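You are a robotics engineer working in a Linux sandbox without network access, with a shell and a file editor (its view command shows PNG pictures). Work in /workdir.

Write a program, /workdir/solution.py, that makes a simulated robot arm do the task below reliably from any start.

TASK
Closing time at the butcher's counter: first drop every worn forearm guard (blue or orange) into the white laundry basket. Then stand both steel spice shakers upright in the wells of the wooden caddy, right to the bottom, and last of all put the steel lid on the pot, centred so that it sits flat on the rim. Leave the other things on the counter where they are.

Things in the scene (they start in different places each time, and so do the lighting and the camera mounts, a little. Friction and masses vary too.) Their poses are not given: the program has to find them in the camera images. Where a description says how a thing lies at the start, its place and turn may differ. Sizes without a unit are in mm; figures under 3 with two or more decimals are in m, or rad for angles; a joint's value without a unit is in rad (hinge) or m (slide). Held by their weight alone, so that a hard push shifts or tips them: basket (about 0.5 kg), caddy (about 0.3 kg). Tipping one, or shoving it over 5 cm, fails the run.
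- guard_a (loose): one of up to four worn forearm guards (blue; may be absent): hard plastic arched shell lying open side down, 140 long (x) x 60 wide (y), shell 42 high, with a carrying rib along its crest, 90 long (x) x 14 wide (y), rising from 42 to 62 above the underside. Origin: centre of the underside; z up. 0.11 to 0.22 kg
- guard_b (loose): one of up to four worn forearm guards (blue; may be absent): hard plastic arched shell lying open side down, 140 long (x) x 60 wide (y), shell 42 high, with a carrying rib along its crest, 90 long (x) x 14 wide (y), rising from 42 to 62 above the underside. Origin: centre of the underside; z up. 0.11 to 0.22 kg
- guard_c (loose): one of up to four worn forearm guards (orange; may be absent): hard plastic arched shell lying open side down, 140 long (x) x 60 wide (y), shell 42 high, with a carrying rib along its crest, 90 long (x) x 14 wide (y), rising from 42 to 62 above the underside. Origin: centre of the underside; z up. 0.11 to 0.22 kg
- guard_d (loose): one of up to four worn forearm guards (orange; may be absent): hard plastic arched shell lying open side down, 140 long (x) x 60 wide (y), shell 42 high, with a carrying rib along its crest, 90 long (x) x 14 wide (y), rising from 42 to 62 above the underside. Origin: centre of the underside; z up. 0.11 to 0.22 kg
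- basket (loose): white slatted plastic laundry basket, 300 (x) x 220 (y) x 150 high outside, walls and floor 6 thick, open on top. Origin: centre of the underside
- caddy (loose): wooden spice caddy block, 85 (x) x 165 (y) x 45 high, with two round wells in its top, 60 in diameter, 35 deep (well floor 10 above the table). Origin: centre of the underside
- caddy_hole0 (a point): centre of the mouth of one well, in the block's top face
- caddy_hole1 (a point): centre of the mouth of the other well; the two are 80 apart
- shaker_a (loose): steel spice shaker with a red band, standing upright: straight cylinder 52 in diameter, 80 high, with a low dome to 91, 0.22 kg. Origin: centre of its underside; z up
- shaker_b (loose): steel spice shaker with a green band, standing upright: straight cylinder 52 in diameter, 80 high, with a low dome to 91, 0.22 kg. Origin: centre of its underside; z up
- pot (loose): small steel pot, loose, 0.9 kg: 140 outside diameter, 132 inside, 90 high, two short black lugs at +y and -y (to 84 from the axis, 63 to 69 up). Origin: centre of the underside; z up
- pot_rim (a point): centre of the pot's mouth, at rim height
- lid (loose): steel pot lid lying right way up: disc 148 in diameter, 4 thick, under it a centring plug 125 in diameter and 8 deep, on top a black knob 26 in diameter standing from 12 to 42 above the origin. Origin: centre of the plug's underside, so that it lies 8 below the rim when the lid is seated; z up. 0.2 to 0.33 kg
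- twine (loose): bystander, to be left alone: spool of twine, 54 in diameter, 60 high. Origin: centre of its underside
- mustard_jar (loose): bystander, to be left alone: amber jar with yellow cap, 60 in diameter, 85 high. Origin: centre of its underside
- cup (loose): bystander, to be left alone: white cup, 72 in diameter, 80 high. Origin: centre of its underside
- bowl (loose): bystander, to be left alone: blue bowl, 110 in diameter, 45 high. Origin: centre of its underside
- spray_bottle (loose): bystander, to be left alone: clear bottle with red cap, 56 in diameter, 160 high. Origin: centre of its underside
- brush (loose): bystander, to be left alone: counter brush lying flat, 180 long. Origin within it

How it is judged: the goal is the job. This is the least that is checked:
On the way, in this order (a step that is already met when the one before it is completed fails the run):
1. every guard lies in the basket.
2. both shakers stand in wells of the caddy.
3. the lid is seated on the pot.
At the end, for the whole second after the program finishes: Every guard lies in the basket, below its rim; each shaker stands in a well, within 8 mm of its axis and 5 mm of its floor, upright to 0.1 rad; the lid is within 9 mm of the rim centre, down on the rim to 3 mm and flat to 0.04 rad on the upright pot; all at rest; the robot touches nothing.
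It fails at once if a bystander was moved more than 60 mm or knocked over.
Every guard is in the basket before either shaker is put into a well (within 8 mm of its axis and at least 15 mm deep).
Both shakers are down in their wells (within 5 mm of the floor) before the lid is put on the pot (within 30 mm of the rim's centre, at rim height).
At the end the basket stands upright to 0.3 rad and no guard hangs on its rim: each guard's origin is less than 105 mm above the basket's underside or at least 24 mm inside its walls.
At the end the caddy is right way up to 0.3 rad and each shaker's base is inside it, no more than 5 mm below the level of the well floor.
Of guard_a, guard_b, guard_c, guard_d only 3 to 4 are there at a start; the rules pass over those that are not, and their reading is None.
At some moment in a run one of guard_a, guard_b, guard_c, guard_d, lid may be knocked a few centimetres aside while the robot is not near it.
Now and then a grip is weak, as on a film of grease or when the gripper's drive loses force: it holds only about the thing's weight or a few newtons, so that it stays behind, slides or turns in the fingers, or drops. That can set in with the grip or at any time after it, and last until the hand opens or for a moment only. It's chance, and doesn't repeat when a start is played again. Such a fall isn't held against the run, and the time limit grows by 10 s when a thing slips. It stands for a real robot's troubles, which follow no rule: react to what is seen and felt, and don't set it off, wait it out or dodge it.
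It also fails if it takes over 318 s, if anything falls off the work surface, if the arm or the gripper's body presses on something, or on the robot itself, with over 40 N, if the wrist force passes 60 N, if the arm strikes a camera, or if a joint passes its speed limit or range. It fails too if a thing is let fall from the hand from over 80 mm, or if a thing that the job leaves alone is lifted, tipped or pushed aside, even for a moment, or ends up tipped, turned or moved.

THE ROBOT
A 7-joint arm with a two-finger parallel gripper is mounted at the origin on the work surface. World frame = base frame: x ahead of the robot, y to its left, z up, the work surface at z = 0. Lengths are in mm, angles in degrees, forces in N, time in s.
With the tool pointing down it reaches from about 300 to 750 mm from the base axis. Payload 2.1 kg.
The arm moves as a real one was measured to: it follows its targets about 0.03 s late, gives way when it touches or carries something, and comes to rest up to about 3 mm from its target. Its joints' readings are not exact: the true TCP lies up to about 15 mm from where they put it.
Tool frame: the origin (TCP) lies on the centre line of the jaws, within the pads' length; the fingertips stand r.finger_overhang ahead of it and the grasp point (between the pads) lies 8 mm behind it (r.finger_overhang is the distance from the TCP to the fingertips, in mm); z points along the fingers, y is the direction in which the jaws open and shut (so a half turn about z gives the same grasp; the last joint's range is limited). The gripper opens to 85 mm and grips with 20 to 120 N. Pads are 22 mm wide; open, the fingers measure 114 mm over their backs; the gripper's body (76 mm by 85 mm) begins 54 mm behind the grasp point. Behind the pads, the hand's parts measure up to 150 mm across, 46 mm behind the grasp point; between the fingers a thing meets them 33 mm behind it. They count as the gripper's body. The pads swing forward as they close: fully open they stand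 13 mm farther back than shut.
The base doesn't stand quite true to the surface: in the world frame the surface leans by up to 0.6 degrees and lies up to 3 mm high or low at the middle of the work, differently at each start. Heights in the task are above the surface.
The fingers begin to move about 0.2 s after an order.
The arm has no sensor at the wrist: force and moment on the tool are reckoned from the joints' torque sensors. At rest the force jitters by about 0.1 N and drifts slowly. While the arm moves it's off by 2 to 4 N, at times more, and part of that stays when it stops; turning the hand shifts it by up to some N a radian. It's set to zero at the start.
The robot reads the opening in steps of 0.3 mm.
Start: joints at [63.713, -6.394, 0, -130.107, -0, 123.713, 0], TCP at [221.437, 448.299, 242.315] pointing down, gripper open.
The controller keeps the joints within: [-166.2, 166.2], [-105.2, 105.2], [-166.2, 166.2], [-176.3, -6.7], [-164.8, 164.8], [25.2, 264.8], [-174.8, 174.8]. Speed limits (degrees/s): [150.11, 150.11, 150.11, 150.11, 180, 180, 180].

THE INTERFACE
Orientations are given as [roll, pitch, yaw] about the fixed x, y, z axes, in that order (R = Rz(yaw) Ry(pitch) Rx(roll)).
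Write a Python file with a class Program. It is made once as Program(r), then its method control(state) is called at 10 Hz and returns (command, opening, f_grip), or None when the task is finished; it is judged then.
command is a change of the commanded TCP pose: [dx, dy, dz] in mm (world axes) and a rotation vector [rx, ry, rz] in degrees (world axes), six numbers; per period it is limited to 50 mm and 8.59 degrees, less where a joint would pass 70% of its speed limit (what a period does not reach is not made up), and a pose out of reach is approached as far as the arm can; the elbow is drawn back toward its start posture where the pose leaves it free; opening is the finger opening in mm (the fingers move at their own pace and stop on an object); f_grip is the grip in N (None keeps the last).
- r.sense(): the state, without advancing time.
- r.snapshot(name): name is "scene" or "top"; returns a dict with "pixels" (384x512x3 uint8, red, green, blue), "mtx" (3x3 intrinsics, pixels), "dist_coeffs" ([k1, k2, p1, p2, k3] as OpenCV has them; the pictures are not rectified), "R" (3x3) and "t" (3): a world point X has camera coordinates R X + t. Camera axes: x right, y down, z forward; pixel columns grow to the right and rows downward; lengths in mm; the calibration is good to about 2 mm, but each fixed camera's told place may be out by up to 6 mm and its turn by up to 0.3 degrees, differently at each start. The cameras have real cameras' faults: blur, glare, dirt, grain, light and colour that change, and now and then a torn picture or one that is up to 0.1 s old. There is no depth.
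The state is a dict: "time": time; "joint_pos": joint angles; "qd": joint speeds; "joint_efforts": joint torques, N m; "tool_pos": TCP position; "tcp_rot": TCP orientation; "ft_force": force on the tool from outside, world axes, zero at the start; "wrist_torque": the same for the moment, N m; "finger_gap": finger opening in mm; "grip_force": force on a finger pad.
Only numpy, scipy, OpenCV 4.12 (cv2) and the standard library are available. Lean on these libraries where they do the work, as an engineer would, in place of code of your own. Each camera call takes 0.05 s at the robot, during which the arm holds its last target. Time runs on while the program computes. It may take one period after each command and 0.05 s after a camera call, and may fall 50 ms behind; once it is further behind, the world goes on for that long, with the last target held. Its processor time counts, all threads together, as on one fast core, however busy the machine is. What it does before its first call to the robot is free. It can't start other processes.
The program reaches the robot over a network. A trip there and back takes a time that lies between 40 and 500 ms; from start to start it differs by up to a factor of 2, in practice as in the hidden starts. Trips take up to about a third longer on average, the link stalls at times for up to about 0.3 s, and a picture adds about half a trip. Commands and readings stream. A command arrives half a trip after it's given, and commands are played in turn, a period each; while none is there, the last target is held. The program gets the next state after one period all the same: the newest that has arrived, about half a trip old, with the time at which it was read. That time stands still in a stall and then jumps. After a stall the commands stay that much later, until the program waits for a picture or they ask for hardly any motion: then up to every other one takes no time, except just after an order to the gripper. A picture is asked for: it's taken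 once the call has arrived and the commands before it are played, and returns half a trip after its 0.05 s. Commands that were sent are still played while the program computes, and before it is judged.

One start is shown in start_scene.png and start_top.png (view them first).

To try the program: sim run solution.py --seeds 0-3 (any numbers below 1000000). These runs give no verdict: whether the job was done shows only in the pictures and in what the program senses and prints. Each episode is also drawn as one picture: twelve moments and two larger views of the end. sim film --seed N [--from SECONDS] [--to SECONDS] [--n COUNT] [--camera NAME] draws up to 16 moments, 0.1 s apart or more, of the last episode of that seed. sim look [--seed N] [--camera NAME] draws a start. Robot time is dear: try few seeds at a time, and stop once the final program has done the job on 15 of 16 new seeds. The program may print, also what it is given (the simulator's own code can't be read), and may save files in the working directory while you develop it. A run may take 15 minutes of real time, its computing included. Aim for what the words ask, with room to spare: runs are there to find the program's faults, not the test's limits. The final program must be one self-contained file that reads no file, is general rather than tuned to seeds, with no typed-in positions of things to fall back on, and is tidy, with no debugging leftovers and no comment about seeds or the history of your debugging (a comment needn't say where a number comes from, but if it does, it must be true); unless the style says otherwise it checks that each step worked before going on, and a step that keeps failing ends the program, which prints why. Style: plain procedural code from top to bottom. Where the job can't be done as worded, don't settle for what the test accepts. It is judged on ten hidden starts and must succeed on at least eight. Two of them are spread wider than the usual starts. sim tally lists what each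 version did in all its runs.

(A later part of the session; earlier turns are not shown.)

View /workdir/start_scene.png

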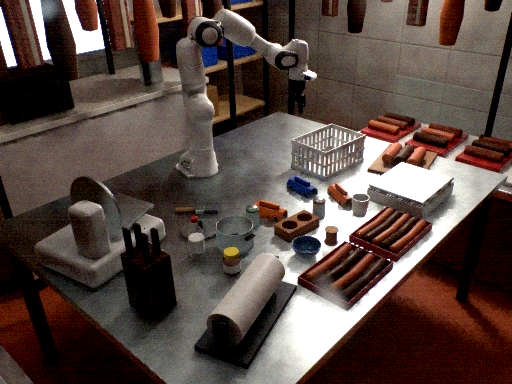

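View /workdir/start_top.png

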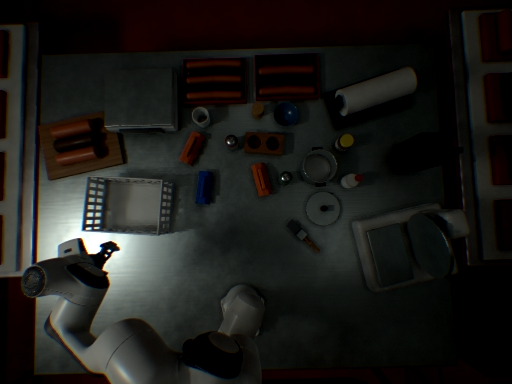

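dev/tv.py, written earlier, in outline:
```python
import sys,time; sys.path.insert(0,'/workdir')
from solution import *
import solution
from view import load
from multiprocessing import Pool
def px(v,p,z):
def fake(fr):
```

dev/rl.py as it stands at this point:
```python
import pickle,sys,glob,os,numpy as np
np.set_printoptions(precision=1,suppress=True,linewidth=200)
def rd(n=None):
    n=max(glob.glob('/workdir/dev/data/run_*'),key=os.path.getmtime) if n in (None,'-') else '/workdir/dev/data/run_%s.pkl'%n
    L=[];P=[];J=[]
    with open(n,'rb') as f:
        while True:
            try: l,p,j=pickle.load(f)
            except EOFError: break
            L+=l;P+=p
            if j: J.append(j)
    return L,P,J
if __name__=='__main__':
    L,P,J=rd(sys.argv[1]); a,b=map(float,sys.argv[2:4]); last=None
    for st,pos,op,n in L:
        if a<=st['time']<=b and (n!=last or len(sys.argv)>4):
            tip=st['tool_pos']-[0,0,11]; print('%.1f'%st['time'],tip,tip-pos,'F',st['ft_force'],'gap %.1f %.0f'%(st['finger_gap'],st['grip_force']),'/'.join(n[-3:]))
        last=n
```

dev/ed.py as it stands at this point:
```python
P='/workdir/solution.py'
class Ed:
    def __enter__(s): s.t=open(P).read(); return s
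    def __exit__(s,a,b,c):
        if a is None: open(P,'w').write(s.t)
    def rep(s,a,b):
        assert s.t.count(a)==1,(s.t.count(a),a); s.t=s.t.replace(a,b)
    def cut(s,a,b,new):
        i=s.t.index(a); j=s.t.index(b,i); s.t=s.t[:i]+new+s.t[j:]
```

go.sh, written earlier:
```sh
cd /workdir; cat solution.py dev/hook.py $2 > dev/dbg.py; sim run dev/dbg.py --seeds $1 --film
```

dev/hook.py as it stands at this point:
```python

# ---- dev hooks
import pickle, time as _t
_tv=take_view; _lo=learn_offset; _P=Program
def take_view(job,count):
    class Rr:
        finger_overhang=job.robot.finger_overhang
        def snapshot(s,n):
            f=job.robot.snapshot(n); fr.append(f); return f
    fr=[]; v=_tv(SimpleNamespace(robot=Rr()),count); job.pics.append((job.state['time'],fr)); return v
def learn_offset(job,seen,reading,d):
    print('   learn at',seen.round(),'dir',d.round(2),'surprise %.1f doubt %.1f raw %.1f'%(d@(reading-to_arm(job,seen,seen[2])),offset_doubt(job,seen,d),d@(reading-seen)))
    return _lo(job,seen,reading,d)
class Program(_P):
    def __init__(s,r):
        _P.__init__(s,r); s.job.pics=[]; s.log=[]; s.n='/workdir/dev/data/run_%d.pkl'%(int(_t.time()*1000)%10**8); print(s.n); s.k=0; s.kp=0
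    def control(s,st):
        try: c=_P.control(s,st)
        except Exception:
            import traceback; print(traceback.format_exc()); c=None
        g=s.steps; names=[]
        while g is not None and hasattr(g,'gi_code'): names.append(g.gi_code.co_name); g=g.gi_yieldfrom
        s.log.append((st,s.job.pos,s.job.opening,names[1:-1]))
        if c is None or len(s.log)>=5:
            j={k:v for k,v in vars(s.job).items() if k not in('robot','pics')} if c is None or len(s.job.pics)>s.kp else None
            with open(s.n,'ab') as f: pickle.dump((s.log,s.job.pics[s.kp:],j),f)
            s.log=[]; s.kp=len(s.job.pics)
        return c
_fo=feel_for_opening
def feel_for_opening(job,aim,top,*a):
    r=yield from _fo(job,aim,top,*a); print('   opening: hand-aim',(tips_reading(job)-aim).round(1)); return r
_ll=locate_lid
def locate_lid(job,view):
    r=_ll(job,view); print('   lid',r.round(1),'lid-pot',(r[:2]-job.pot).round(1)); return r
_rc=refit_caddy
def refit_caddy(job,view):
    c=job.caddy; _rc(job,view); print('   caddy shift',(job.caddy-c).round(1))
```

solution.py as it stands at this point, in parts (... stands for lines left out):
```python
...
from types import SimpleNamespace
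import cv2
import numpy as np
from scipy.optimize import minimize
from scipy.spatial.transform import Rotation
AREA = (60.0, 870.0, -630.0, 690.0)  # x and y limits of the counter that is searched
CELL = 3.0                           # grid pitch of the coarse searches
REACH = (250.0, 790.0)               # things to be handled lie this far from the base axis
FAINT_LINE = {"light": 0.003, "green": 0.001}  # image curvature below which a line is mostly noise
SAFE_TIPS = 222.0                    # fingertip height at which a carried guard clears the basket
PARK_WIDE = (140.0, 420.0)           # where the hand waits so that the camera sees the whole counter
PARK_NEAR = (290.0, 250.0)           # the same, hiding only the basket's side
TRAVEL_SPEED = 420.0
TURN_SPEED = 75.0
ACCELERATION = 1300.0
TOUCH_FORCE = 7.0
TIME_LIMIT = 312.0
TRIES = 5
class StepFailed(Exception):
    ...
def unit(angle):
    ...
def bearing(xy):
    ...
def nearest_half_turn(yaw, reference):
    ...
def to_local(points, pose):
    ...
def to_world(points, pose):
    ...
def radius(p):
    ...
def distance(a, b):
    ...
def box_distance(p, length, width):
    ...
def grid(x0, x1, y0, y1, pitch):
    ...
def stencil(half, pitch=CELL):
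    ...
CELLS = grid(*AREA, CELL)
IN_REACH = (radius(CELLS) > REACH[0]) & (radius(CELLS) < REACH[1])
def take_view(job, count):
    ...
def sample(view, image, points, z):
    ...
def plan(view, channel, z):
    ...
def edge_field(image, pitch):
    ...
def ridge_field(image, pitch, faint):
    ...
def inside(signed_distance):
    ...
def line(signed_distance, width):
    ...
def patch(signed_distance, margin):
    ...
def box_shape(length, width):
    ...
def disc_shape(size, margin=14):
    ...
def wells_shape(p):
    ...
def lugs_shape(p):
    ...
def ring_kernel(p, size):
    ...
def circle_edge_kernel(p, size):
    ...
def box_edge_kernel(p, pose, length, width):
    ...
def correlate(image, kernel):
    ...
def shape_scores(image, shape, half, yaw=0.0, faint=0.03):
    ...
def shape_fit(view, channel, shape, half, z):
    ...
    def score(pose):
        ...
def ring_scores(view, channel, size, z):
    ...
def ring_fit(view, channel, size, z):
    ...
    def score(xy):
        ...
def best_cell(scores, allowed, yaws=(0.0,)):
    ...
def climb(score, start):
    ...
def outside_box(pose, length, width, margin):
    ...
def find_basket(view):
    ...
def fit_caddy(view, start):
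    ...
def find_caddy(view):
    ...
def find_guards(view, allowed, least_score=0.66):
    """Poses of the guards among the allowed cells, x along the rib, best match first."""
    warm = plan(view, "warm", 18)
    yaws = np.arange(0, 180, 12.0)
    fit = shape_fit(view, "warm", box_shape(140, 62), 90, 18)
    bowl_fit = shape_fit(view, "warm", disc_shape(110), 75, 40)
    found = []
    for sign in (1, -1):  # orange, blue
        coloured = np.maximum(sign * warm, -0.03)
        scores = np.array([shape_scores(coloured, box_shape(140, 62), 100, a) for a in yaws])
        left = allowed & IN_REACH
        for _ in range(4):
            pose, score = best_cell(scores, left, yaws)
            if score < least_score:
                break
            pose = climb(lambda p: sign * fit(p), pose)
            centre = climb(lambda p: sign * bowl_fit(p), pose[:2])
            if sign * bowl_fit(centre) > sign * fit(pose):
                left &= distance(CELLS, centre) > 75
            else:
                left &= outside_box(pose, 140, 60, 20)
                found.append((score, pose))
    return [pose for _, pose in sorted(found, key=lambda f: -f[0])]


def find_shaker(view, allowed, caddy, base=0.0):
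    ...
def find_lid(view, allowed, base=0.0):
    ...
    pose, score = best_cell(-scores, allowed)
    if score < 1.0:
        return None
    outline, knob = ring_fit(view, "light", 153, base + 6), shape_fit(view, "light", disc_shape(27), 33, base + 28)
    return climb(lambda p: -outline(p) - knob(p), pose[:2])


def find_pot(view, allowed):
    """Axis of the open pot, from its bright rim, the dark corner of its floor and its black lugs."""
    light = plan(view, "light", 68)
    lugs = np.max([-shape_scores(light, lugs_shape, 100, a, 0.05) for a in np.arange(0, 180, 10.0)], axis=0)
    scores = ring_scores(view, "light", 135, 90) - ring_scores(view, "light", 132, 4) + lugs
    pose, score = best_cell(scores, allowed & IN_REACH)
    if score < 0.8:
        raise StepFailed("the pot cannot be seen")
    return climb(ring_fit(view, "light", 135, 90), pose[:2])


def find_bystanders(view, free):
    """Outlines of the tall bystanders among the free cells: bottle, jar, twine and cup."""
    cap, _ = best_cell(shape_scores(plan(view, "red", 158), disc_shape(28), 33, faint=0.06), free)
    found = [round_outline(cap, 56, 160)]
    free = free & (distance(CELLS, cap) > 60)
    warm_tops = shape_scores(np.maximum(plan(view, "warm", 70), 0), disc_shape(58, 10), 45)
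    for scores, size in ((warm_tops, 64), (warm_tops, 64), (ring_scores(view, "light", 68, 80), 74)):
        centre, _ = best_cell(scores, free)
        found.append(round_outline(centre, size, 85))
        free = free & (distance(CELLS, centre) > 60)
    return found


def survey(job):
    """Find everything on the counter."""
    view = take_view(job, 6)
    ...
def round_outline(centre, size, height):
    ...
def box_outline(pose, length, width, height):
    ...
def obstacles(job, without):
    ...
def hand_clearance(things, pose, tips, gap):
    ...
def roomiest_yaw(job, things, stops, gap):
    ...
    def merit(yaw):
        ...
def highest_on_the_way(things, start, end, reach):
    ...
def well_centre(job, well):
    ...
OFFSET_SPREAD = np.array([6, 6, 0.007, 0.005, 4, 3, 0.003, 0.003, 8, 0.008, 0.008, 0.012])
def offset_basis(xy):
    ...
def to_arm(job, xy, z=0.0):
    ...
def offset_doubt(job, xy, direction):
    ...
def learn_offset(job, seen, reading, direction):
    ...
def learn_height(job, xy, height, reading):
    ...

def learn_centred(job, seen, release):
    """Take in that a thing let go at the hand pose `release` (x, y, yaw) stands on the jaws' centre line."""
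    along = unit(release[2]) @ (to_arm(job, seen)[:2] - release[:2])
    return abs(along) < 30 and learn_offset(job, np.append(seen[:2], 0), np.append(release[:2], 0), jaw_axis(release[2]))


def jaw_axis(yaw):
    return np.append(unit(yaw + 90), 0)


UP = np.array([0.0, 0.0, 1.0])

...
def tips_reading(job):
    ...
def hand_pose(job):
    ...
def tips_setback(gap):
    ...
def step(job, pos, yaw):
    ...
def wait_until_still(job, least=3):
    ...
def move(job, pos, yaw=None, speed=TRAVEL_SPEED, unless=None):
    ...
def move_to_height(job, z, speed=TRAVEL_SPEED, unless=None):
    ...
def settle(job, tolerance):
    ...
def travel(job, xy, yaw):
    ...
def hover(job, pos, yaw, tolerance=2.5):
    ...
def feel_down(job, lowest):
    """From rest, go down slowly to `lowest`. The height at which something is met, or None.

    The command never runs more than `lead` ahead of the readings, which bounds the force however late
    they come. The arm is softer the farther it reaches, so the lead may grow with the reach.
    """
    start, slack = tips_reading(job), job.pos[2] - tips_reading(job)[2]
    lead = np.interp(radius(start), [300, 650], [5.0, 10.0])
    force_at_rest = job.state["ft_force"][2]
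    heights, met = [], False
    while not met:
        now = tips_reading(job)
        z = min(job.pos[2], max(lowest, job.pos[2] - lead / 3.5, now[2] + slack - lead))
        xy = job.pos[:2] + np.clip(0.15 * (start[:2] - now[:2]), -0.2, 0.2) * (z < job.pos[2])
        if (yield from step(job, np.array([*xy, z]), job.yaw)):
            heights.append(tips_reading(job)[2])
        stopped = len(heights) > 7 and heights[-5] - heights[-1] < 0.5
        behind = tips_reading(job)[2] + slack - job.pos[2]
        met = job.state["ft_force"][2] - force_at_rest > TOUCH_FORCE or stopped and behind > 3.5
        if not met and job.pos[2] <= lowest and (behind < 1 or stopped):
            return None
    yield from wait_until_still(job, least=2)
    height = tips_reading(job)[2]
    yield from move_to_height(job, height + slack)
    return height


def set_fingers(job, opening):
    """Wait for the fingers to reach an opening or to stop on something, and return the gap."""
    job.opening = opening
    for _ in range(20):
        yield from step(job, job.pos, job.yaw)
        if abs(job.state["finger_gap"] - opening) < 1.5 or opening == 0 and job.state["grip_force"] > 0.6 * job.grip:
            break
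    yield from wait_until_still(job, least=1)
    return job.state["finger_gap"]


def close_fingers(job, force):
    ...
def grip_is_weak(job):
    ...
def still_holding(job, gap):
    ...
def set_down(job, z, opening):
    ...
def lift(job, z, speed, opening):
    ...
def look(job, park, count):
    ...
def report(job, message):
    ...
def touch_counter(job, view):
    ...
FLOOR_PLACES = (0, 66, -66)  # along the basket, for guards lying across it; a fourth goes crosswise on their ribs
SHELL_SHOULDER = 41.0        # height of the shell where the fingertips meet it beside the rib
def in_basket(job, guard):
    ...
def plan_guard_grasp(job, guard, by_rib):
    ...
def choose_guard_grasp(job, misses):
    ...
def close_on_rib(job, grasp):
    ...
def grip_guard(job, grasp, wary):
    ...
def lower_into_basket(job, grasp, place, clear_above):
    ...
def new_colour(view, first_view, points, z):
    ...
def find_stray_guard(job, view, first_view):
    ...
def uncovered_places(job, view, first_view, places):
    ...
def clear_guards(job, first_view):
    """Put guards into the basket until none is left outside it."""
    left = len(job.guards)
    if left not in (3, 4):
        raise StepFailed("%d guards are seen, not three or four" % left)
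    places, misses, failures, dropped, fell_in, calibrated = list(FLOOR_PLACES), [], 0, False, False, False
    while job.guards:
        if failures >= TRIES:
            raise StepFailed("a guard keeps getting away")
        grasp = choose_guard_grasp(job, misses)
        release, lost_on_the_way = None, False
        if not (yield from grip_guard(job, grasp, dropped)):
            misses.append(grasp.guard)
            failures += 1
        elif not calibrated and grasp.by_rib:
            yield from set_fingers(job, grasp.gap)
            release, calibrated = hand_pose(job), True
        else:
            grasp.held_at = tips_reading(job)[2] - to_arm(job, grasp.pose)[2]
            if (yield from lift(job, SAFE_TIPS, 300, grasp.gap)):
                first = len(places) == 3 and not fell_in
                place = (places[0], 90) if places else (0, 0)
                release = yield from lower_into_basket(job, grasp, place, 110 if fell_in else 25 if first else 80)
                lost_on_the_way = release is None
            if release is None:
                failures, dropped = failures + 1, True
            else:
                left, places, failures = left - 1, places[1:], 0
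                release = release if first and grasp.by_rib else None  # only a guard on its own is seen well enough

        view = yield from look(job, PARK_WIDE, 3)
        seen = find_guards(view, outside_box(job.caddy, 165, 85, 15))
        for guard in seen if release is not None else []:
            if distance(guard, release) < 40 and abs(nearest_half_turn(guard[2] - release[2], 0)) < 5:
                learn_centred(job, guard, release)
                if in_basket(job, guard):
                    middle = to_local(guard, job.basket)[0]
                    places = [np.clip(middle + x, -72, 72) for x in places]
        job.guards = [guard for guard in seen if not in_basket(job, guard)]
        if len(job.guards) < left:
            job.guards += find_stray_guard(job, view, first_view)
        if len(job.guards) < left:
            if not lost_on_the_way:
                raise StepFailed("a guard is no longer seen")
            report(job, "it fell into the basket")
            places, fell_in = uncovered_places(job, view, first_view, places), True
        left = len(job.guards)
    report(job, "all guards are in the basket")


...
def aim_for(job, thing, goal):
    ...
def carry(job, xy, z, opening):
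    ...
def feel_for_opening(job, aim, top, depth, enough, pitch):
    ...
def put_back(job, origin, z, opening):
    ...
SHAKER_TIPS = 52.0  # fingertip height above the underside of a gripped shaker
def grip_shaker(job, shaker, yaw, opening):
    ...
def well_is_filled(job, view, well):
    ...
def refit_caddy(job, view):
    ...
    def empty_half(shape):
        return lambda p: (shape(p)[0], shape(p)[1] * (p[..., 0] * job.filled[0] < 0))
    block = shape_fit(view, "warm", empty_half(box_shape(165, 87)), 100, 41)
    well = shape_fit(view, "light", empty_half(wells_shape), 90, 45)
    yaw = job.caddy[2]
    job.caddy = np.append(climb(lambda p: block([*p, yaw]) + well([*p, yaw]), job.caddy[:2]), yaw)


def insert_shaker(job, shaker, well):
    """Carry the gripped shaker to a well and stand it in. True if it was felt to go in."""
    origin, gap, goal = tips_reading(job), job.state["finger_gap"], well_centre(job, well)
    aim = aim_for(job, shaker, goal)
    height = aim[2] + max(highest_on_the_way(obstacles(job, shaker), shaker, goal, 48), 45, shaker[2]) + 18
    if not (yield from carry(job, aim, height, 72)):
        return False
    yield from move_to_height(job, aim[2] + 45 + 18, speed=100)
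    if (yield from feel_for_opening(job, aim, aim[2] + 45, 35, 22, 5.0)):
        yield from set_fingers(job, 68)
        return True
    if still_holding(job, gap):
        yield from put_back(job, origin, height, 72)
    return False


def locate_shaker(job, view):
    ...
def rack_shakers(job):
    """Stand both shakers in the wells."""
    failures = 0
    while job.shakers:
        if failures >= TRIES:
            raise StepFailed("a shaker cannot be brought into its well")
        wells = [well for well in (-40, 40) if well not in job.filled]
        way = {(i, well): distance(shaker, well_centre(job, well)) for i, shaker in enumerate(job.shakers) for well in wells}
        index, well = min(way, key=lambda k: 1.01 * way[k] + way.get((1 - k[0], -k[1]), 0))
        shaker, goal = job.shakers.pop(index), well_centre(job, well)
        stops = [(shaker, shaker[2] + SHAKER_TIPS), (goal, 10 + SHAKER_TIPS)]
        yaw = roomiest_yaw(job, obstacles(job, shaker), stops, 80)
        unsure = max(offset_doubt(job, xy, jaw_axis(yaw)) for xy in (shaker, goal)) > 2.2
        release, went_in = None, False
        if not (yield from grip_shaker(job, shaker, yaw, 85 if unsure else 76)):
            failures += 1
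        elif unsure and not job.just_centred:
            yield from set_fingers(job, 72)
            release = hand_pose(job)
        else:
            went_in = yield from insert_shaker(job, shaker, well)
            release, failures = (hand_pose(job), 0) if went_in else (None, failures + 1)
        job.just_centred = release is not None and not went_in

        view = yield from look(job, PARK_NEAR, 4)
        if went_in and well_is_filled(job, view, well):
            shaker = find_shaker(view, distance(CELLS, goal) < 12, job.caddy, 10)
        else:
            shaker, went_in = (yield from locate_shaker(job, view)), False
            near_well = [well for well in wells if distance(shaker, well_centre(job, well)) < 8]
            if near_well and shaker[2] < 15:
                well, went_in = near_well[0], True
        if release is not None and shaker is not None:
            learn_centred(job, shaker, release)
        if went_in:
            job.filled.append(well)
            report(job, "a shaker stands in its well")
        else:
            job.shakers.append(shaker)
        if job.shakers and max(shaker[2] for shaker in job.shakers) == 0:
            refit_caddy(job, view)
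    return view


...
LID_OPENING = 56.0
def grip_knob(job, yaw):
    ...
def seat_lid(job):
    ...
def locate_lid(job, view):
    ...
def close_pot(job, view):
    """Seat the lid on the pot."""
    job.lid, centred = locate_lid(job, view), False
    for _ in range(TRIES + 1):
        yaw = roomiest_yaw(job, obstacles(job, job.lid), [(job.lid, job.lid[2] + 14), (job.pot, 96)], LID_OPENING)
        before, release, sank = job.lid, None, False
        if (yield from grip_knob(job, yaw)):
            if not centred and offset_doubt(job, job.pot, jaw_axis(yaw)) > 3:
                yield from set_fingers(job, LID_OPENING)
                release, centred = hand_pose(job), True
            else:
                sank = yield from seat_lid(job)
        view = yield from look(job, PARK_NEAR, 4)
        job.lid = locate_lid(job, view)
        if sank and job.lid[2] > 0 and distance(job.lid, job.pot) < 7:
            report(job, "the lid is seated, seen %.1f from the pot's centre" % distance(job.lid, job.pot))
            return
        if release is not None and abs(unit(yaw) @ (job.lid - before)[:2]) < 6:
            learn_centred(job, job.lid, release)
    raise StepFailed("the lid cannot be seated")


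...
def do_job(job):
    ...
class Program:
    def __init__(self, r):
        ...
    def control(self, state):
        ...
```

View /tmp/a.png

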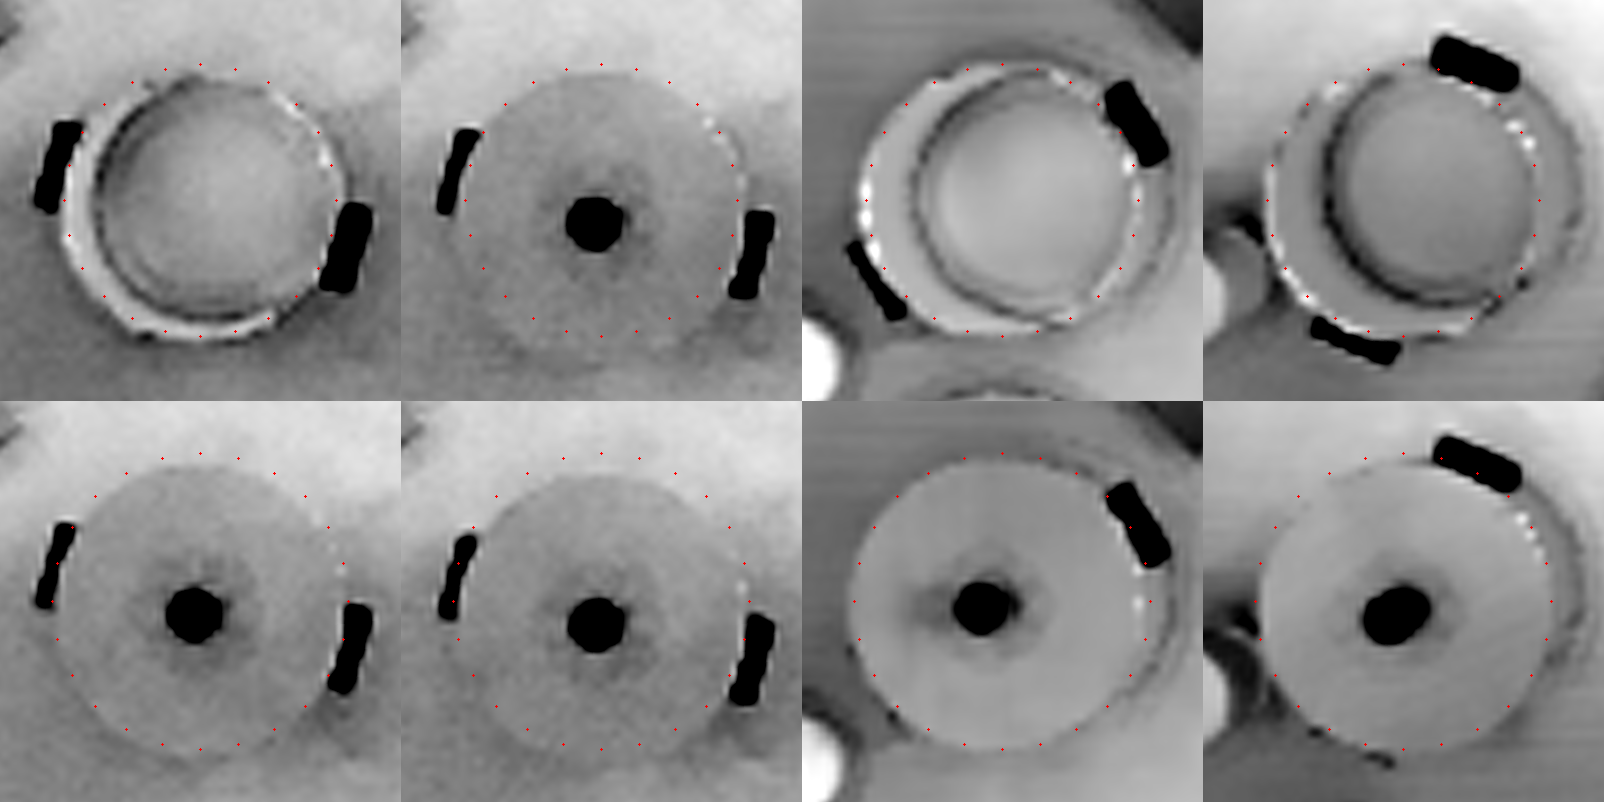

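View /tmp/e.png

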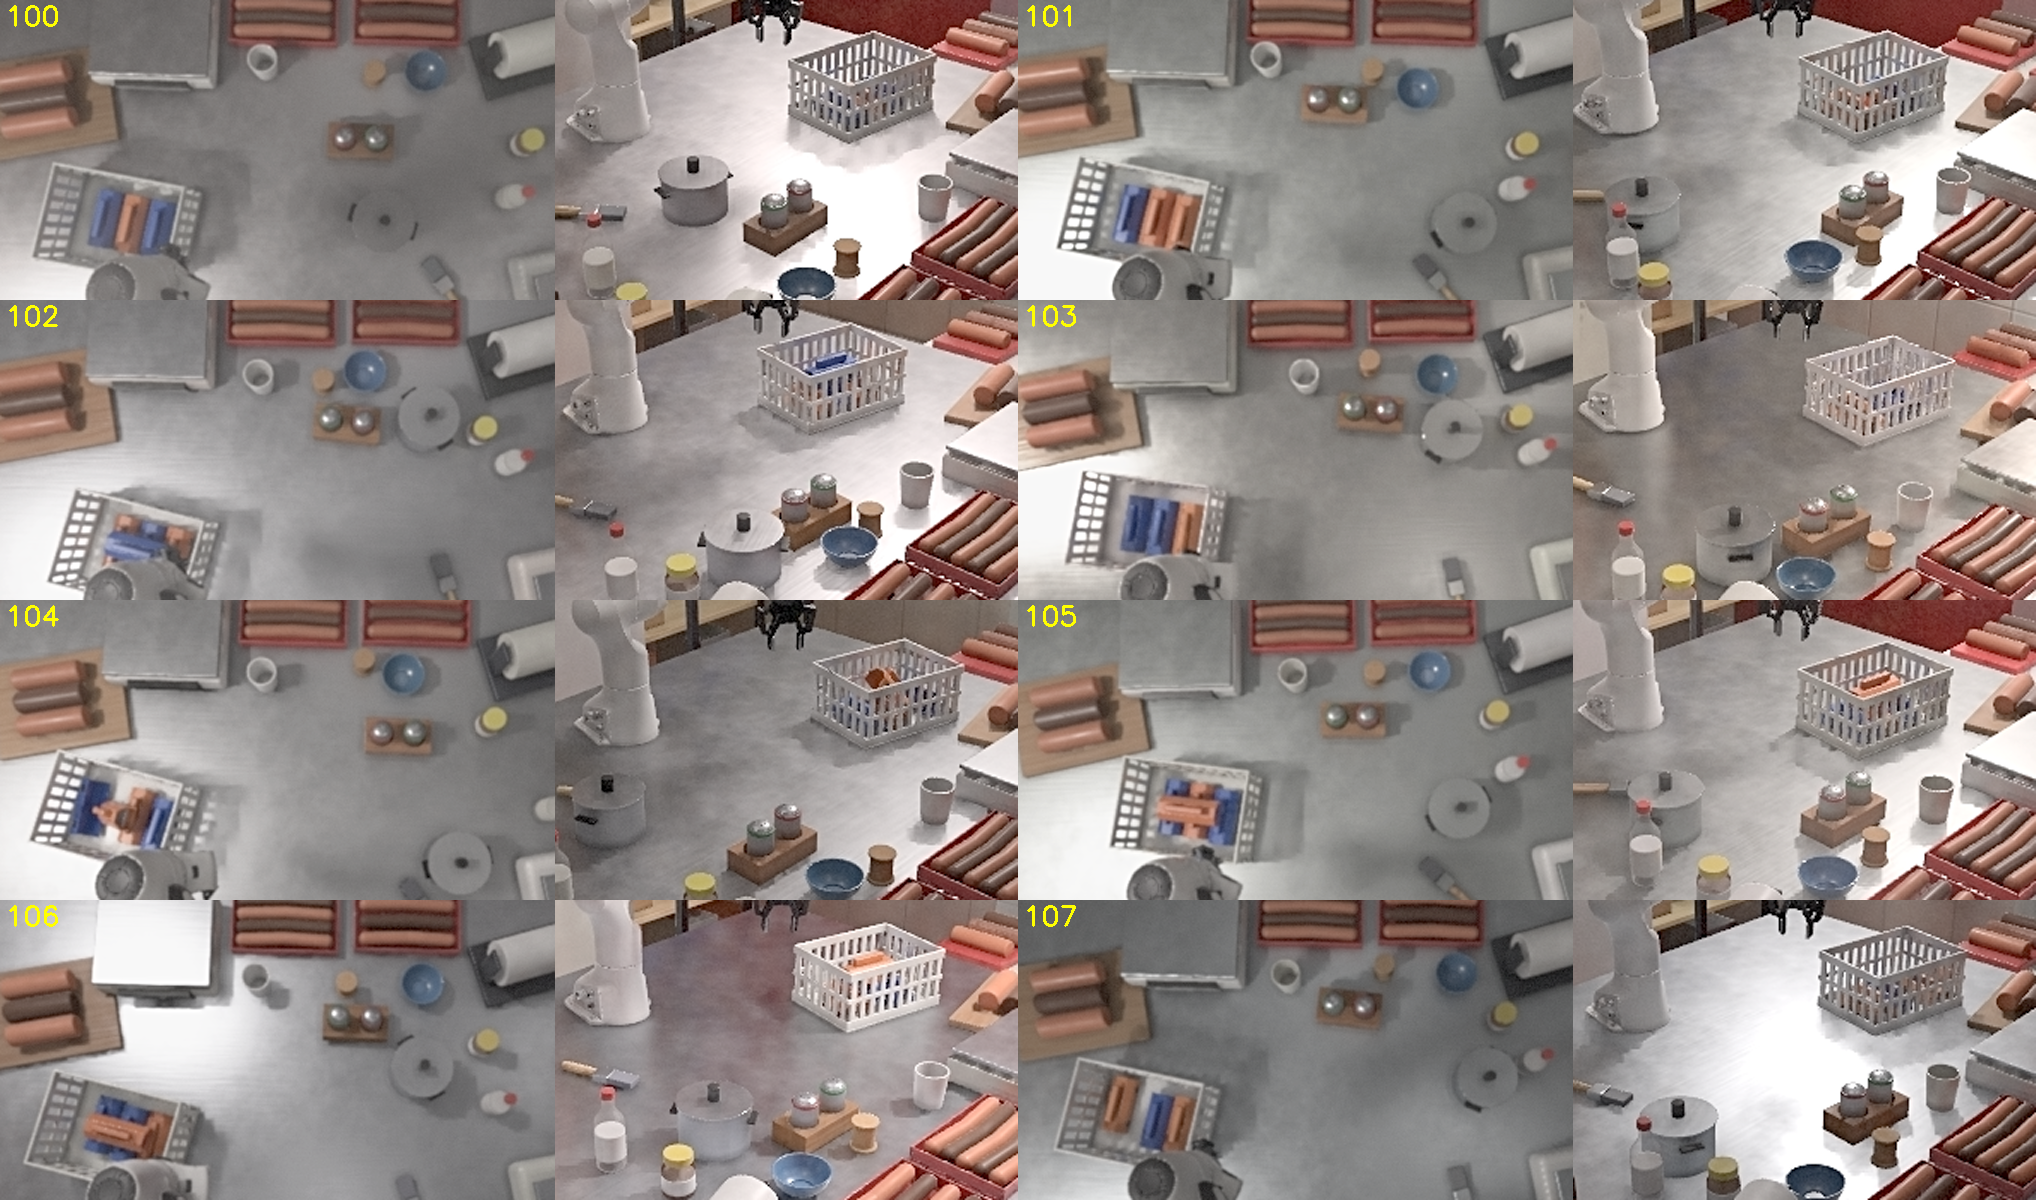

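```bash
cd /workdir/dev; cat > z3.py <<'E'
from tv import *
from rl import rd
import glob
ims=[]
for n in ['22853159','22853271','22853022','22853146','22957728','22964602','22984350','23086521']:
    L,P,J=rd(n); j=J[-1]; b=j['basket']
    rel=[(st['time'],st['tool_pos']) for (st,p,o,nm),(s2,p2,o2,nm2) in zip(L[1:],L) if 'lower_into_basket' in nm and o>0 and o2==0]
    print(n,'basket',b,'hand in basket frame',[to_local(p,b).round().tolist() for t,p in rel],'final offset',offset_basis(b)@j['offset'])
    row=[]
    for t,_ in rel[:3]:
        k=[i for i,(tt,_) in enumerate(P) if tt>t][0]; v=take_view(fake(P[k][1]),3)
        print('    ',[to_local(g,b).round().tolist() for g in find_guards(v,~outside_box(b,300,220,0))])
        a=sample(v,v['pixels'],to_world(grid(-170,170,-120,120,1.5),b),20); row.append((255*(a/a.max())**.7).astype('uint8')[...,::-1])
    ims.append(np.vstack(row))
cv2.imwrite('/tmp/a.png',np.hstack(ims))
E
python3 z3.py
```

View /tmp/a.png

```text
22853159 basket [395.  448.   80.5] hand in basket frame [[14.0, -6.0], [80.0, -17.0], [-52.0, -4.0]] final offset [ 4.9 16.7  5.6]
     [[-3.0, 1.0]]
     [[73.0, 1.0], [5.0, 0.0]]
     [[-63.0, 3.0], [73.0, 1.0], [4.0, 0.0]]
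22853271 basket [406.6 443.3  79.7] hand in basket frame [[3.0, -5.0], [71.0, -4.0], [-62.0, -4.0]] final offset [6.  8.3 4.9]
     [[-6.0, -2.0]]
     [[68.0, 3.0], [-1.0, -2.0]]
     [[68.0, 3.0], [-24.0, -2.0]]
22853022 basket [342.3 418.8  76.4] hand in basket frame [[-0.0, -3.0], [67.0, -0.0], [-64.0, -0.0], [-2.0, -1.0]] final offset [-1.8 -3.3  7. ]
     [[4.0, 4.0]]
     [[1.0, 3.0], [73.0, 0.0]]
     [[7.0, 4.0], [-60.0, -1.0], [73.0, 0.0]]
22853146 basket [396.7 459.6  81.8] hand in basket frame [[-6.0, -4.0], [61.0, -6.0], [-71.0, -6.0]] final offset [ 5.  -4.8  5.6]
     [[-1.0, 1.0]]
     [[-5.0, 1.0], [69.0, 1.0]]
     [[-65.0, -1.0], [70.0, 1.0]]
22957728 basket [403.  491.5  76.5] hand in basket frame [[-3.0, -6.0], [35.0, -5.0], [-73.0, -7.0], [-26.0, -6.0]] final offset [12.5  2.4  9.1]
     [[-29.0, -5.0]]
     [[-35.0, -5.0], [135.0, 11.0]]
     [[-11.0, -4.0], [134.0, 12.0]]
22964602 basket [448.9 382.1  81.8] hand in basket frame [[-6.0, 2.0], [62.0, 4.0], [-71.0, 5.0], [20.0, 5.0]] final offset [-2.6 -4.2  9.3]
     [[-2.0, -5.0]]
     [[75.0, -7.0], [3.0, -5.0]]
     [[-64.0, 5.0], [7.0, -6.0], [75.0, -7.0]]
22984350 basket [386.5 470.5  76.6] hand in basket frame [[6.0, -5.0], [75.0, -5.0], [-59.0, -5.0], [7.0, -5.0]] final offset [ 5.2  5.5 10.5]
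     [[-0.0, 0.0]]
     [[-1.0, 0.0], [74.0, -8.0]]
     [[-64.0, -2.0], [74.0, -7.0], [2.0, 0.0]]
23086521 basket [400.2 475.9  79.5] hand in basket frame [[2.0, -5.0], [69.0, -4.0], [-59.0, -4.0]] final offset [ 9.5 11.7  6. ]
     [[-11.0, 6.0]]
     [[-10.0, 6.0], [97.0, -19.0]]
     [[-68.0, -0.0], [-4.0, 7.0], [96.0, -19.0]]
```

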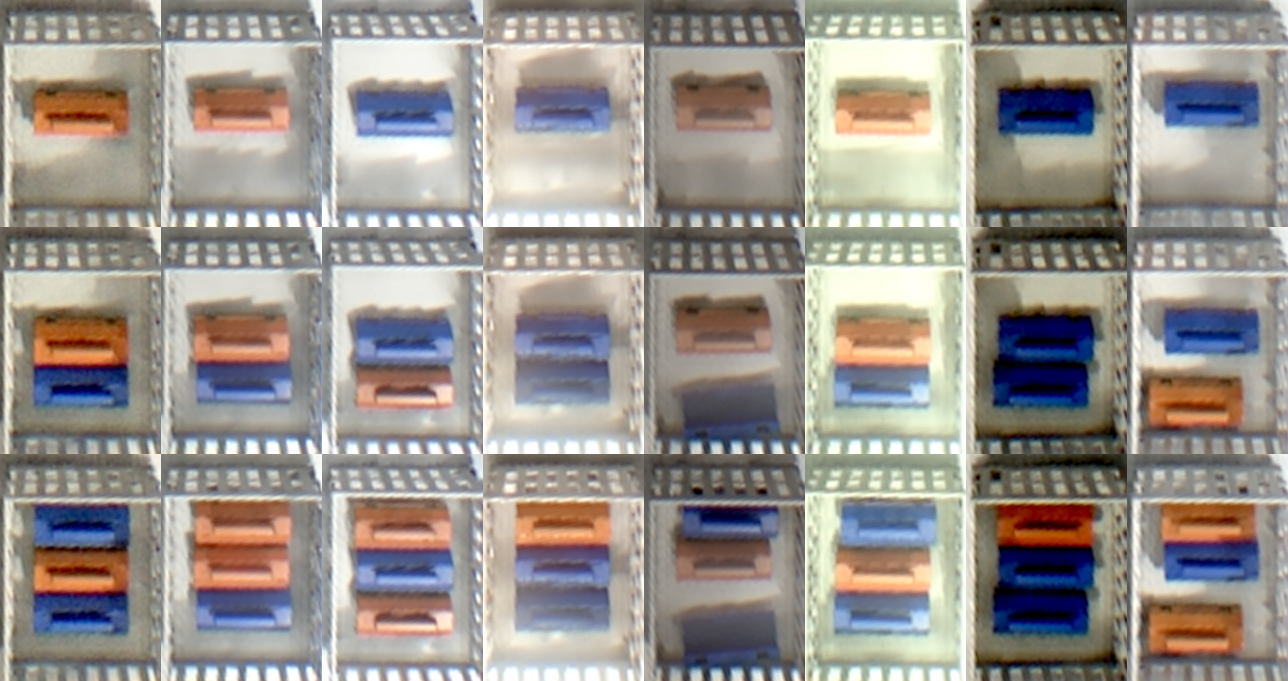

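```bash
cd /workdir/dev; cat > z4.py <<'E'
from tv import *
from rl import rd
ims=[]
for n in ['22853159','22853271','22957728','22984350']:
    L,P,J=rd(n); j=J[-1]; b=j['basket']; v=take_view(fake(P[2][1]),3); g=to_world(grid(-170,170,-120,120,1),b)
    ims.append(np.vstack([np.clip(128+600*sample(v,v[c],g,20),0,255).astype('uint8') for c in ('warm','red')]))
cv2.imwrite('/tmp/a.png',np.hstack(ims))
def lugfit(v,c):
    eye=-v['R'].T@v['t']; lean=(c-eye[:2])/(eye[2]-90)*22
    best=max(np.arange(0,180,10.),key=lambda a:-shape_fit(v,'light',lugs_shape,100,68)(np.array([*c,a])))
    def sh(p):
        pat,w=lugs_shape(p); q=to_world(p,np.array([0,0,best]))-lean
        return pat,w*(radius(q)>73)
    return shape_fit(v,'light',sh,100,68),best
E=[]
for n,k in [('22664926',-1),('22664884',-1),('22665119',-1),('22664765',-1),('22853159',-6),('22853271',-1),('22853022',-1),('22853146',-1),('22957728',-1),('22964602',-1),('22984350',-1),('23086521',-1)]:
    L,P,J=rd(n); j=J[-1]; v=take_view(fake(P[k-1][1]),4); v1=take_view(fake(P[k][1]),4); p=j['pot']
    kn=shape_fit(v1,'light',disc_shape(27),33,110); lid=climb(lambda q:-kn(q),p+0.)
    rim=ring_fit(v,'light',135,90); fl=ring_fit(v,'light',132,4); lf,a=lugfit(v,p)
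    pl=climb(lambda q:-lf(q),np.array([*p,a]))
    e=np.array([p,climb(lambda q:-fl(q),p),pl[:2],climb(lambda q:rim(q[:2])-.5*fl(q[:2])-lf(q),pl)[:2]])-lid; E.append(e); print(n,e.ravel().round(1))
E=np.array(E); print(E.mean(0).ravel(),E.std(0).ravel())
E
python3 z4.py
```

View /tmp/a.png

```text
22664926 [-2.   2.3 -2.5  4.1 -1.7  0.7 -1.7  2. ]
22664884 [-0.2  2.3 -0.7  3.7 -1.4  2.3 -0.4  2.7]
22665119 [-0.2  5.3  0.3  8.4  1.4  4.5  0.2  5.7]
22664765 [ 0.7  3.6 -1.2  3.2 -0.4  2.4 -0.3  3.3]
22853159 [-6.1  1.2 -1.9  5.5 -1.8  0.3 -5.   1.8]
22853271 [-2.3  5.8  0.6  6.  -0.5  3.  -0.7  4.8]
22853022 [-1.1  3.4 -1.5  0.5 -0.8  1.9 -1.1  2.9]
22853146 [-2.8  2.3 -2.8  2.8 -3.2  5.7 -2.6  2.7]
22957728 [ 0.3  1.3  0.5  0.3  0.3 -0.2  0.4  0.8]
22964602 [-0.1  1.5 -0.2 -0.6  0.8 -0.9  0.3  0.4]
22984350 [ 2.5  1.7 -0.7  0.6  0.1  1.3  0.3  1.4]
23086521 [-5.5  0.  -3.3  1.8 -1.6 -0.4 -2.9  1. ]
[-1.4  2.5 -1.1  3.  -0.7  1.7 -1.1  2.4] [2.4 1.6 1.2 2.6 1.2 1.9 1.6 1.5]
```

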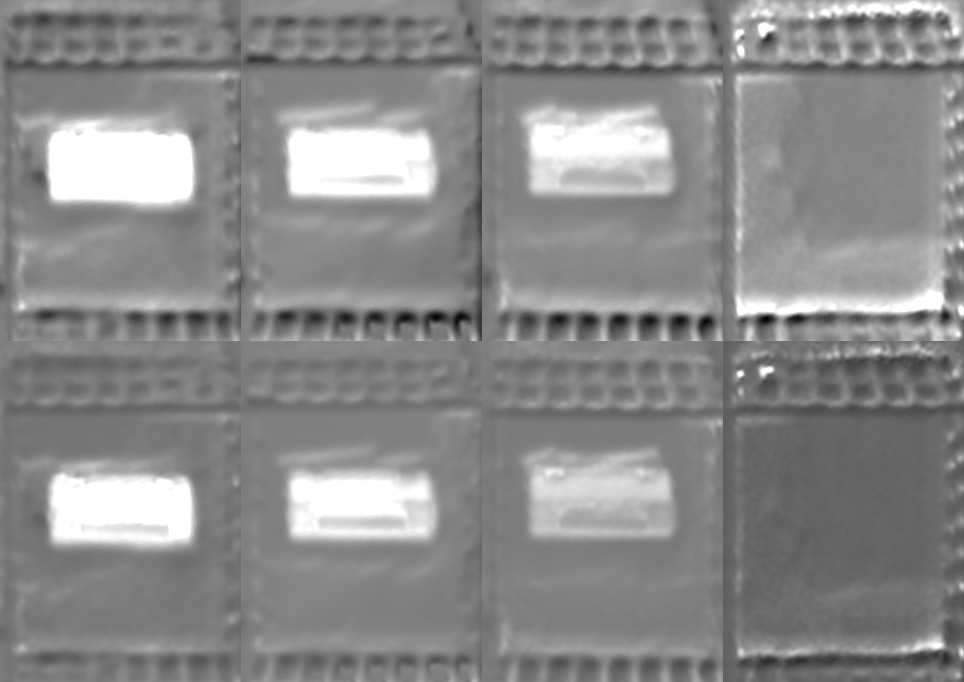

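```bash
cd /workdir/dev; python3 - <<'E'
from ed import Ed
with Ed() as e:
    e.cut("def find_pot","def find_bystanders",'''def find_pot(view, allowed):
    """Axis of the open pot, from its bright rim, the dark corner of its floor and its black lugs."""
    light = plan(view, "light", 68)
    rings = ring_scores(view, "light", 135, 90) - ring_scores(view, "light", 132, 4)
    yaws = np.arange(0, 180, 10.0)
    pose, score = best_cell([rings - shape_scores(light, lugs_shape, 100, a, 0.05) for a in yaws], allowed & IN_REACH, yaws)
    if score < 0.8:
        raise StepFailed("the pot cannot be seen")
    eye = -view["R"].T @ view["t"]
    rim_seen_at = pose[:2] + (pose[:2] - eye[:2]) * (90 - 68) / (eye[2] - 90)

    def lugs_not_hidden(p):
        pattern, weight = lugs_shape(p)
        return pattern, weight * (distance(to_world(p, pose), rim_seen_at) > 73)
    floor, lugs = ring_fit(view, "light", 132, 4), shape_fit(view, "light", lugs_not_hidden, 100, 68)
    by_rim = climb(ring_fit(view, "light", 135, 90), pose[:2])
    by_floor = climb(lambda p: -floor(p), pose[:2])
    by_lugs = climb(lambda p: -lugs(p), pose)[:2]
    return np.median([by_rim, by_floor, by_lugs, by_lugs], axis=0)


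''')
    e.rep('''    fit = shape_fit(view, "warm", box_shape(140, 62), 90, 18)
    bowl_fit = shape_fit(view, "warm", disc_shape(110), 75, 40)
    found = []
    for sign in (1, -1):  # orange, blue
''','''    found = []
    for sign, channel in ((1, "red"), (-1, "warm")):  # orange, blue
        fit = shape_fit(view, channel, box_shape(140, 62), 90, 18)
        bowl_fit = shape_fit(view, channel, disc_shape(110), 75, 40)
''')
    e.cut("def learn_offset","def jaw_axis",'''def learn_offset(job, seen, reading, direction, noise):
    """Take in that along `direction` the point `seen` is at the arm's `reading`. False if that is implausible."""
    row = direction @ offset_basis(seen)
    surprise = direction @ (reading - to_arm(job, seen, seen[2]))
    if abs(surprise) > 3.5 * np.sqrt(row @ job.offset_cov @ row + noise ** 2):
        if abs(surprise) > 15:
            return False
        job.offset_cov = job.offset_cov + np.diag(OFFSET_SPREAD ** 2) / 4  # the filter was too sure of itself
    gain = job.offset_cov @ row / (row @ job.offset_cov @ row + noise ** 2)
    job.offset = job.offset + gain * surprise
    job.offset_cov = job.offset_cov - np.outer(gain, row @ job.offset_cov)
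    return True


def learn_height(job, xy, height, reading):
    """Take in that a surface of known height at xy was felt at the arm's height `reading`."""
    return learn_offset(job, np.append(xy[:2], height), reading * UP, UP, 1.2)


def learn_centred(job, seen, release, noise=1.2):
    """Take in that a thing let go at the hand pose `release` (x, y, yaw) stands on the jaws' centre line."""
    return learn_offset(job, np.append(seen[:2], 0), np.append(release[:2], 0), jaw_axis(release[2]), noise)


''')
    e.cut("        for guard in seen if release is not None","        job.guards = [guard for guard in seen if not",'''        for guard in seen:
            as_released = release is not None and distance(guard, release) < 40
            if as_released and abs(nearest_half_turn(guard[2] - release[2], 0)) < 5:
                if learn_centred(job, guard, release, 3.0) and in_basket(job, guard):
                    places = [x + np.clip(to_local(guard, job.basket)[0], -6, 6) for x in places]
''')
    e.cut("    heights, met = [], False","def set_fingers",'''    heights = []

    def behind():
        return tips_reading(job)[2] + slack - job.pos[2]

    def pressing(force):
        return job.state["ft_force"][2] - force_at_rest > force

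    while True:
        now = tips_reading(job)
        z = min(job.pos[2], max(lowest, job.pos[2] - lead / 3.5, now[2] + slack - lead))
        xy = job.pos[:2] + np.clip(0.15 * (start[:2] - now[:2]), -0.2, 0.2) * (z < job.pos[2])
        if (yield from step(job, np.array([*xy, z]), job.yaw)):
            heights.append(tips_reading(job)[2])
        stopped = len(heights) > 7 and heights[-5] - heights[-1] < 0.5
        if pressing(TOUCH_FORCE) or stopped and behind() > 3.5:
            yield from wait_until_still(job, least=2)
            if pressing(TOUCH_FORCE - 2) or behind() > 3:  # else it was only a glancing touch
                height = tips_reading(job)[2]
                yield from move_to_height(job, height + slack)
                return height
        elif job.pos[2] <= lowest and (behind() < 1 or stopped):
            return None


''')
    e.rep("distance(job.lid, job.pot) < 7:","distance(job.lid, job.pot) < 14:")
    e.rep("if release is not None and shaker is not None:","if release is not None and shaker is not None and distance(shaker, release) < 35:")
E
sed -i 's/def learn_offset(job,seen,reading,d):/def learn_offset(job,seen,reading,d,n):/; s/return _lo(job,seen,reading,d)/return _lo(job,seen,reading,d,n)/' hook.py
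python3 z3.py | cut -c1-120
cat > drop.py <<'E'
import random
_cg=clear_guards
def clear_guards(job,view):
    if False: yield
    report(job,'(guards skipped)')
_P2=Program
class Program(_P2):
    n={}; left=0
    def control(s,st):
        c=_P2.control(s,st)
        g=s.steps; names=[]
        while g is not None and hasattr(g,'gi_code'): names.append(g.gi_code.co_name); g=g.gi_yieldfrom
        if not s.n: s.n={'insert_shaker':random.SystemRandom().randint(8,32),'seat_lid':random.SystemRandom().randint(10,38)}
        return c
E
cat > drop.py <<'E'
import random
def clear_guards(job,view):
    if False: yield
_P2=Program
class Program(_P2):
    cnt=None; left=0
    def control(s,st):
        c=_P2.control(s,st)
        g=s.steps; names=[]
        while g is not None and hasattr(g,'gi_code'): names.append(g.gi_code.co_name); g=g.gi_yieldfrom
        R=random.SystemRandom()
        if s.cnt is None: s.cnt={'insert_shaker':R.randint(7,28),'seat_lid':R.randint(10,34)}
        for k in s.cnt:
            if k in names:
                s.cnt[k]-=1
                if s.cnt[k]==0: s.left=4; s.g=st['finger_gap']+3; print('DROP',k,round(st['time'],1),s.job.pos.round())
        if s.left and c is not None: s.left-=1; c=(c[0],s.g,c[2])
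        return c
E
cd ..; time bash dev/go.sh 200-203 dev/drop.py | grep -v 'caddy shift'
```

```text
22853159 basket [395.  448.   80.5] hand in basket frame [[14.0, -6.0], [80.0, -17.0], [-52.0, -4.0]] final offset [ 4.9
     [[-0.0, 2.0]]
     [[73.0, 1.0], [11.0, 1.0]]
     [[-63.0, 3.0], [73.0, 1.0], [11.0, 1.0]]
22853271 basket [406.6 443.3  79.7] hand in basket frame [[3.0, -5.0], [71.0, -4.0], [-62.0, -4.0]] final offset [6.  8.
     [[-4.0, -1.0]]
     [[68.0, 3.0], [4.0, -1.0]]
     [[68.0, 3.0], [-22.0, -1.0]]
22853022 basket [342.3 418.8  76.4] hand in basket frame [[-0.0, -3.0], [67.0, -0.0], [-64.0, -0.0], [-2.0, -1.0]] final
     [[4.0, 4.0]]
     [[1.0, 3.0], [73.0, 1.0]]
     [[7.0, 4.0], [-56.0, -0.0], [73.0, 2.0]]
22853146 basket [396.7 459.6  81.8] hand in basket frame [[-6.0, -4.0], [61.0, -6.0], [-71.0, -6.0]] final offset [ 5.  
     [[-1.0, 1.0]]
     [[-5.0, 1.0], [69.0, 1.0]]
     [[-62.0, -0.0], [70.0, 1.0]]
22957728 basket [403.  491.5  76.5] hand in basket frame [[-3.0, -6.0], [35.0, -5.0], [-73.0, -7.0], [-26.0, -6.0]] fina
     [[-26.0, -4.0]]
     [[-33.0, -4.0], [135.0, 11.0]]
     [[-12.0, -3.0], [134.0, 12.0]]
22964602 basket [448.9 382.1  81.8] hand in basket frame [[-6.0, 2.0], [62.0, 4.0], [-71.0, 5.0], [20.0, 5.0]] final off
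     [[0.0, -4.0]]
     [[75.0, -7.0], [7.0, -5.0]]
     [[-64.0, 5.0], [9.0, -5.0], [75.0, -7.0]]
22984350 basket [386.5 470.5  76.6] hand in basket frame [[6.0, -5.0], [75.0, -5.0], [-59.0, -5.0], [7.0, -5.0]] final o
     [[-0.0, 0.0]]
     [[-1.0, 0.0], [74.0, -8.0]]
     [[-62.0, -1.0], [74.0, -7.0], [2.0, 0.0]]
23086521 basket [400.2 475.9  79.5] hand in basket frame [[2.0, -5.0], [69.0, -4.0], [-59.0, -4.0]] final offset [ 9.5 1
     [[-11.0, 6.0]]
     [[-10.0, 6.0], [100.0, -18.0]]
     [[-65.0, 1.0], [-4.0, 7.0], [100.0, -18.0]]
seed 200: ran (107.87 s, 3.61 s of it while the program computed)
  peaks (forces smoothed over 0.04 s; joint_speed as a share of its limit): {'wrist_N': 22.02, 'joint_speed': 0.71}
  printed:
    /workdir/dev/data/run_23321738.pkl
       learn at [345.   0.   0.] dir [0. 0. 1.] surprise 4.4 doubt 8.3 raw 4.4
     10.3 s  the counter is felt at 4.4
       learn at [575. -34.   0.] dir [0.82 0.57 0.  ] surprise 9.7 doubt 7.0 raw 9.7
    DROP insert_shaker 28.8 [ 592. -120.  115.]
     30.5 s  it slipped out of the fingers on the way
       learn at [571. -31.   0.] dir [0.65 0.76 0.  ] surprise 0.4 doubt 2.1 raw 9.4
     54.0 s  no shaker between the fingers
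     66.9 s  no shaker between the fingers
     79.0 s  the grip is giving way: setting it down
     96.1 s  it sinks 32.4 of 35 at try 1
       opening: hand-aim [ 0.3 -0.1 12.6]
       learn at [692. -48.   0.] dir [0.65 0.76 0.  ] surprise -1.3 doubt 1.4 raw 8.1
    100.3 s  a shaker stands in its well
    106.4 s  stopped: the arm cannot reach [781. 158. 222.]
seed 201: ran (38.21 s, 2.95 s of it while the program computed)
  peaks (forces smoothed over 0.04 s; joint_speed as a share of its limit): {'wrist_N': 21.88, 'joint_speed': 0.49}
  printed:
    /workdir/dev/data/run_23321616.pkl
       learn at [360. -30.   0.] dir [0. 0. 1.] surprise 1.5 doubt 8.3 raw 1.5
     11.9 s  the counter is felt at 1.5
       learn at [ 484. -108.    0.] dir [-0.41  0.91  0.  ] surprise -6.5 doubt 6.9 raw -6.5
    DROP insert_shaker 31.9 [ 563. -123.  113.]
     33.2 s  it slipped out of the fingers on the way
     35.9 s  stopped: a shaker is no longer seen standing
seed 202: ran (39.89 s, 3.09 s of it while the program computed)
  peaks (forces smoothed over 0.04 s; joint_speed as a share of its limit): {'wrist_N': 22.5, 'joint_speed': 0.43}
  printed:
    /workdir/dev/data/run_23321717.pkl
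       learn at [375.  90.   0.] dir [0. 0. 1.] surprise 3.1 doubt 8.2 raw 3.1
     11.1 s  the counter is felt at 3.1
       learn at [ 549. -168.    0.] dir [0.29 0.96 0.  ] surprise 0.5 doubt 6.8 raw 0.5
    DROP insert_shaker 32.1 [ 614. -195.  114.]
     33.5 s  it slipped out of the fingers on the way
     37.4 s  stopped: a shaker is no longer seen standing
seed 203: ran (89.65 s, 2.98 s of it while the program computed)
  peaks (forces smoothed over 0.04 s; joint_speed as a share of its limit): {'wrist_N': 27.61, 'joint_speed': 0.48}
  printed:
    /workdir/dev/data/run_23321648.pkl
       learn at [345. -90.   0.] dir [0. 0. 1.] surprise 5.9 doubt 8.3 raw 5.9
     10.5 s  the counter is felt at 5.9
       learn at [ 661. -192.    0.] dir [0.03 1.   0.  ] surprise -9.0 doubt 6.9 raw -9.0
    DROP insert_shaker 33.3 [ 683. -127.  116.]
     79.7 s  it does not go in
       opening: hand-aim [ 6.   8.6 36.3]
     87.4 s  stopped: a shaker is no longer seen standing
seed 200 drawn, picture: /workdir/pics/film_83_200.png
seed 201 drawn, picture: /workdir/pics/film_83_201.png
seed 202 drawn, picture: /workdir/pics/film_83_202.png
seed 203 drawn, picture: /workdir/pics/film_83_203.png
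4 run

real	1m20.332s
user	0m0.029s
sys	0m0.007s
```

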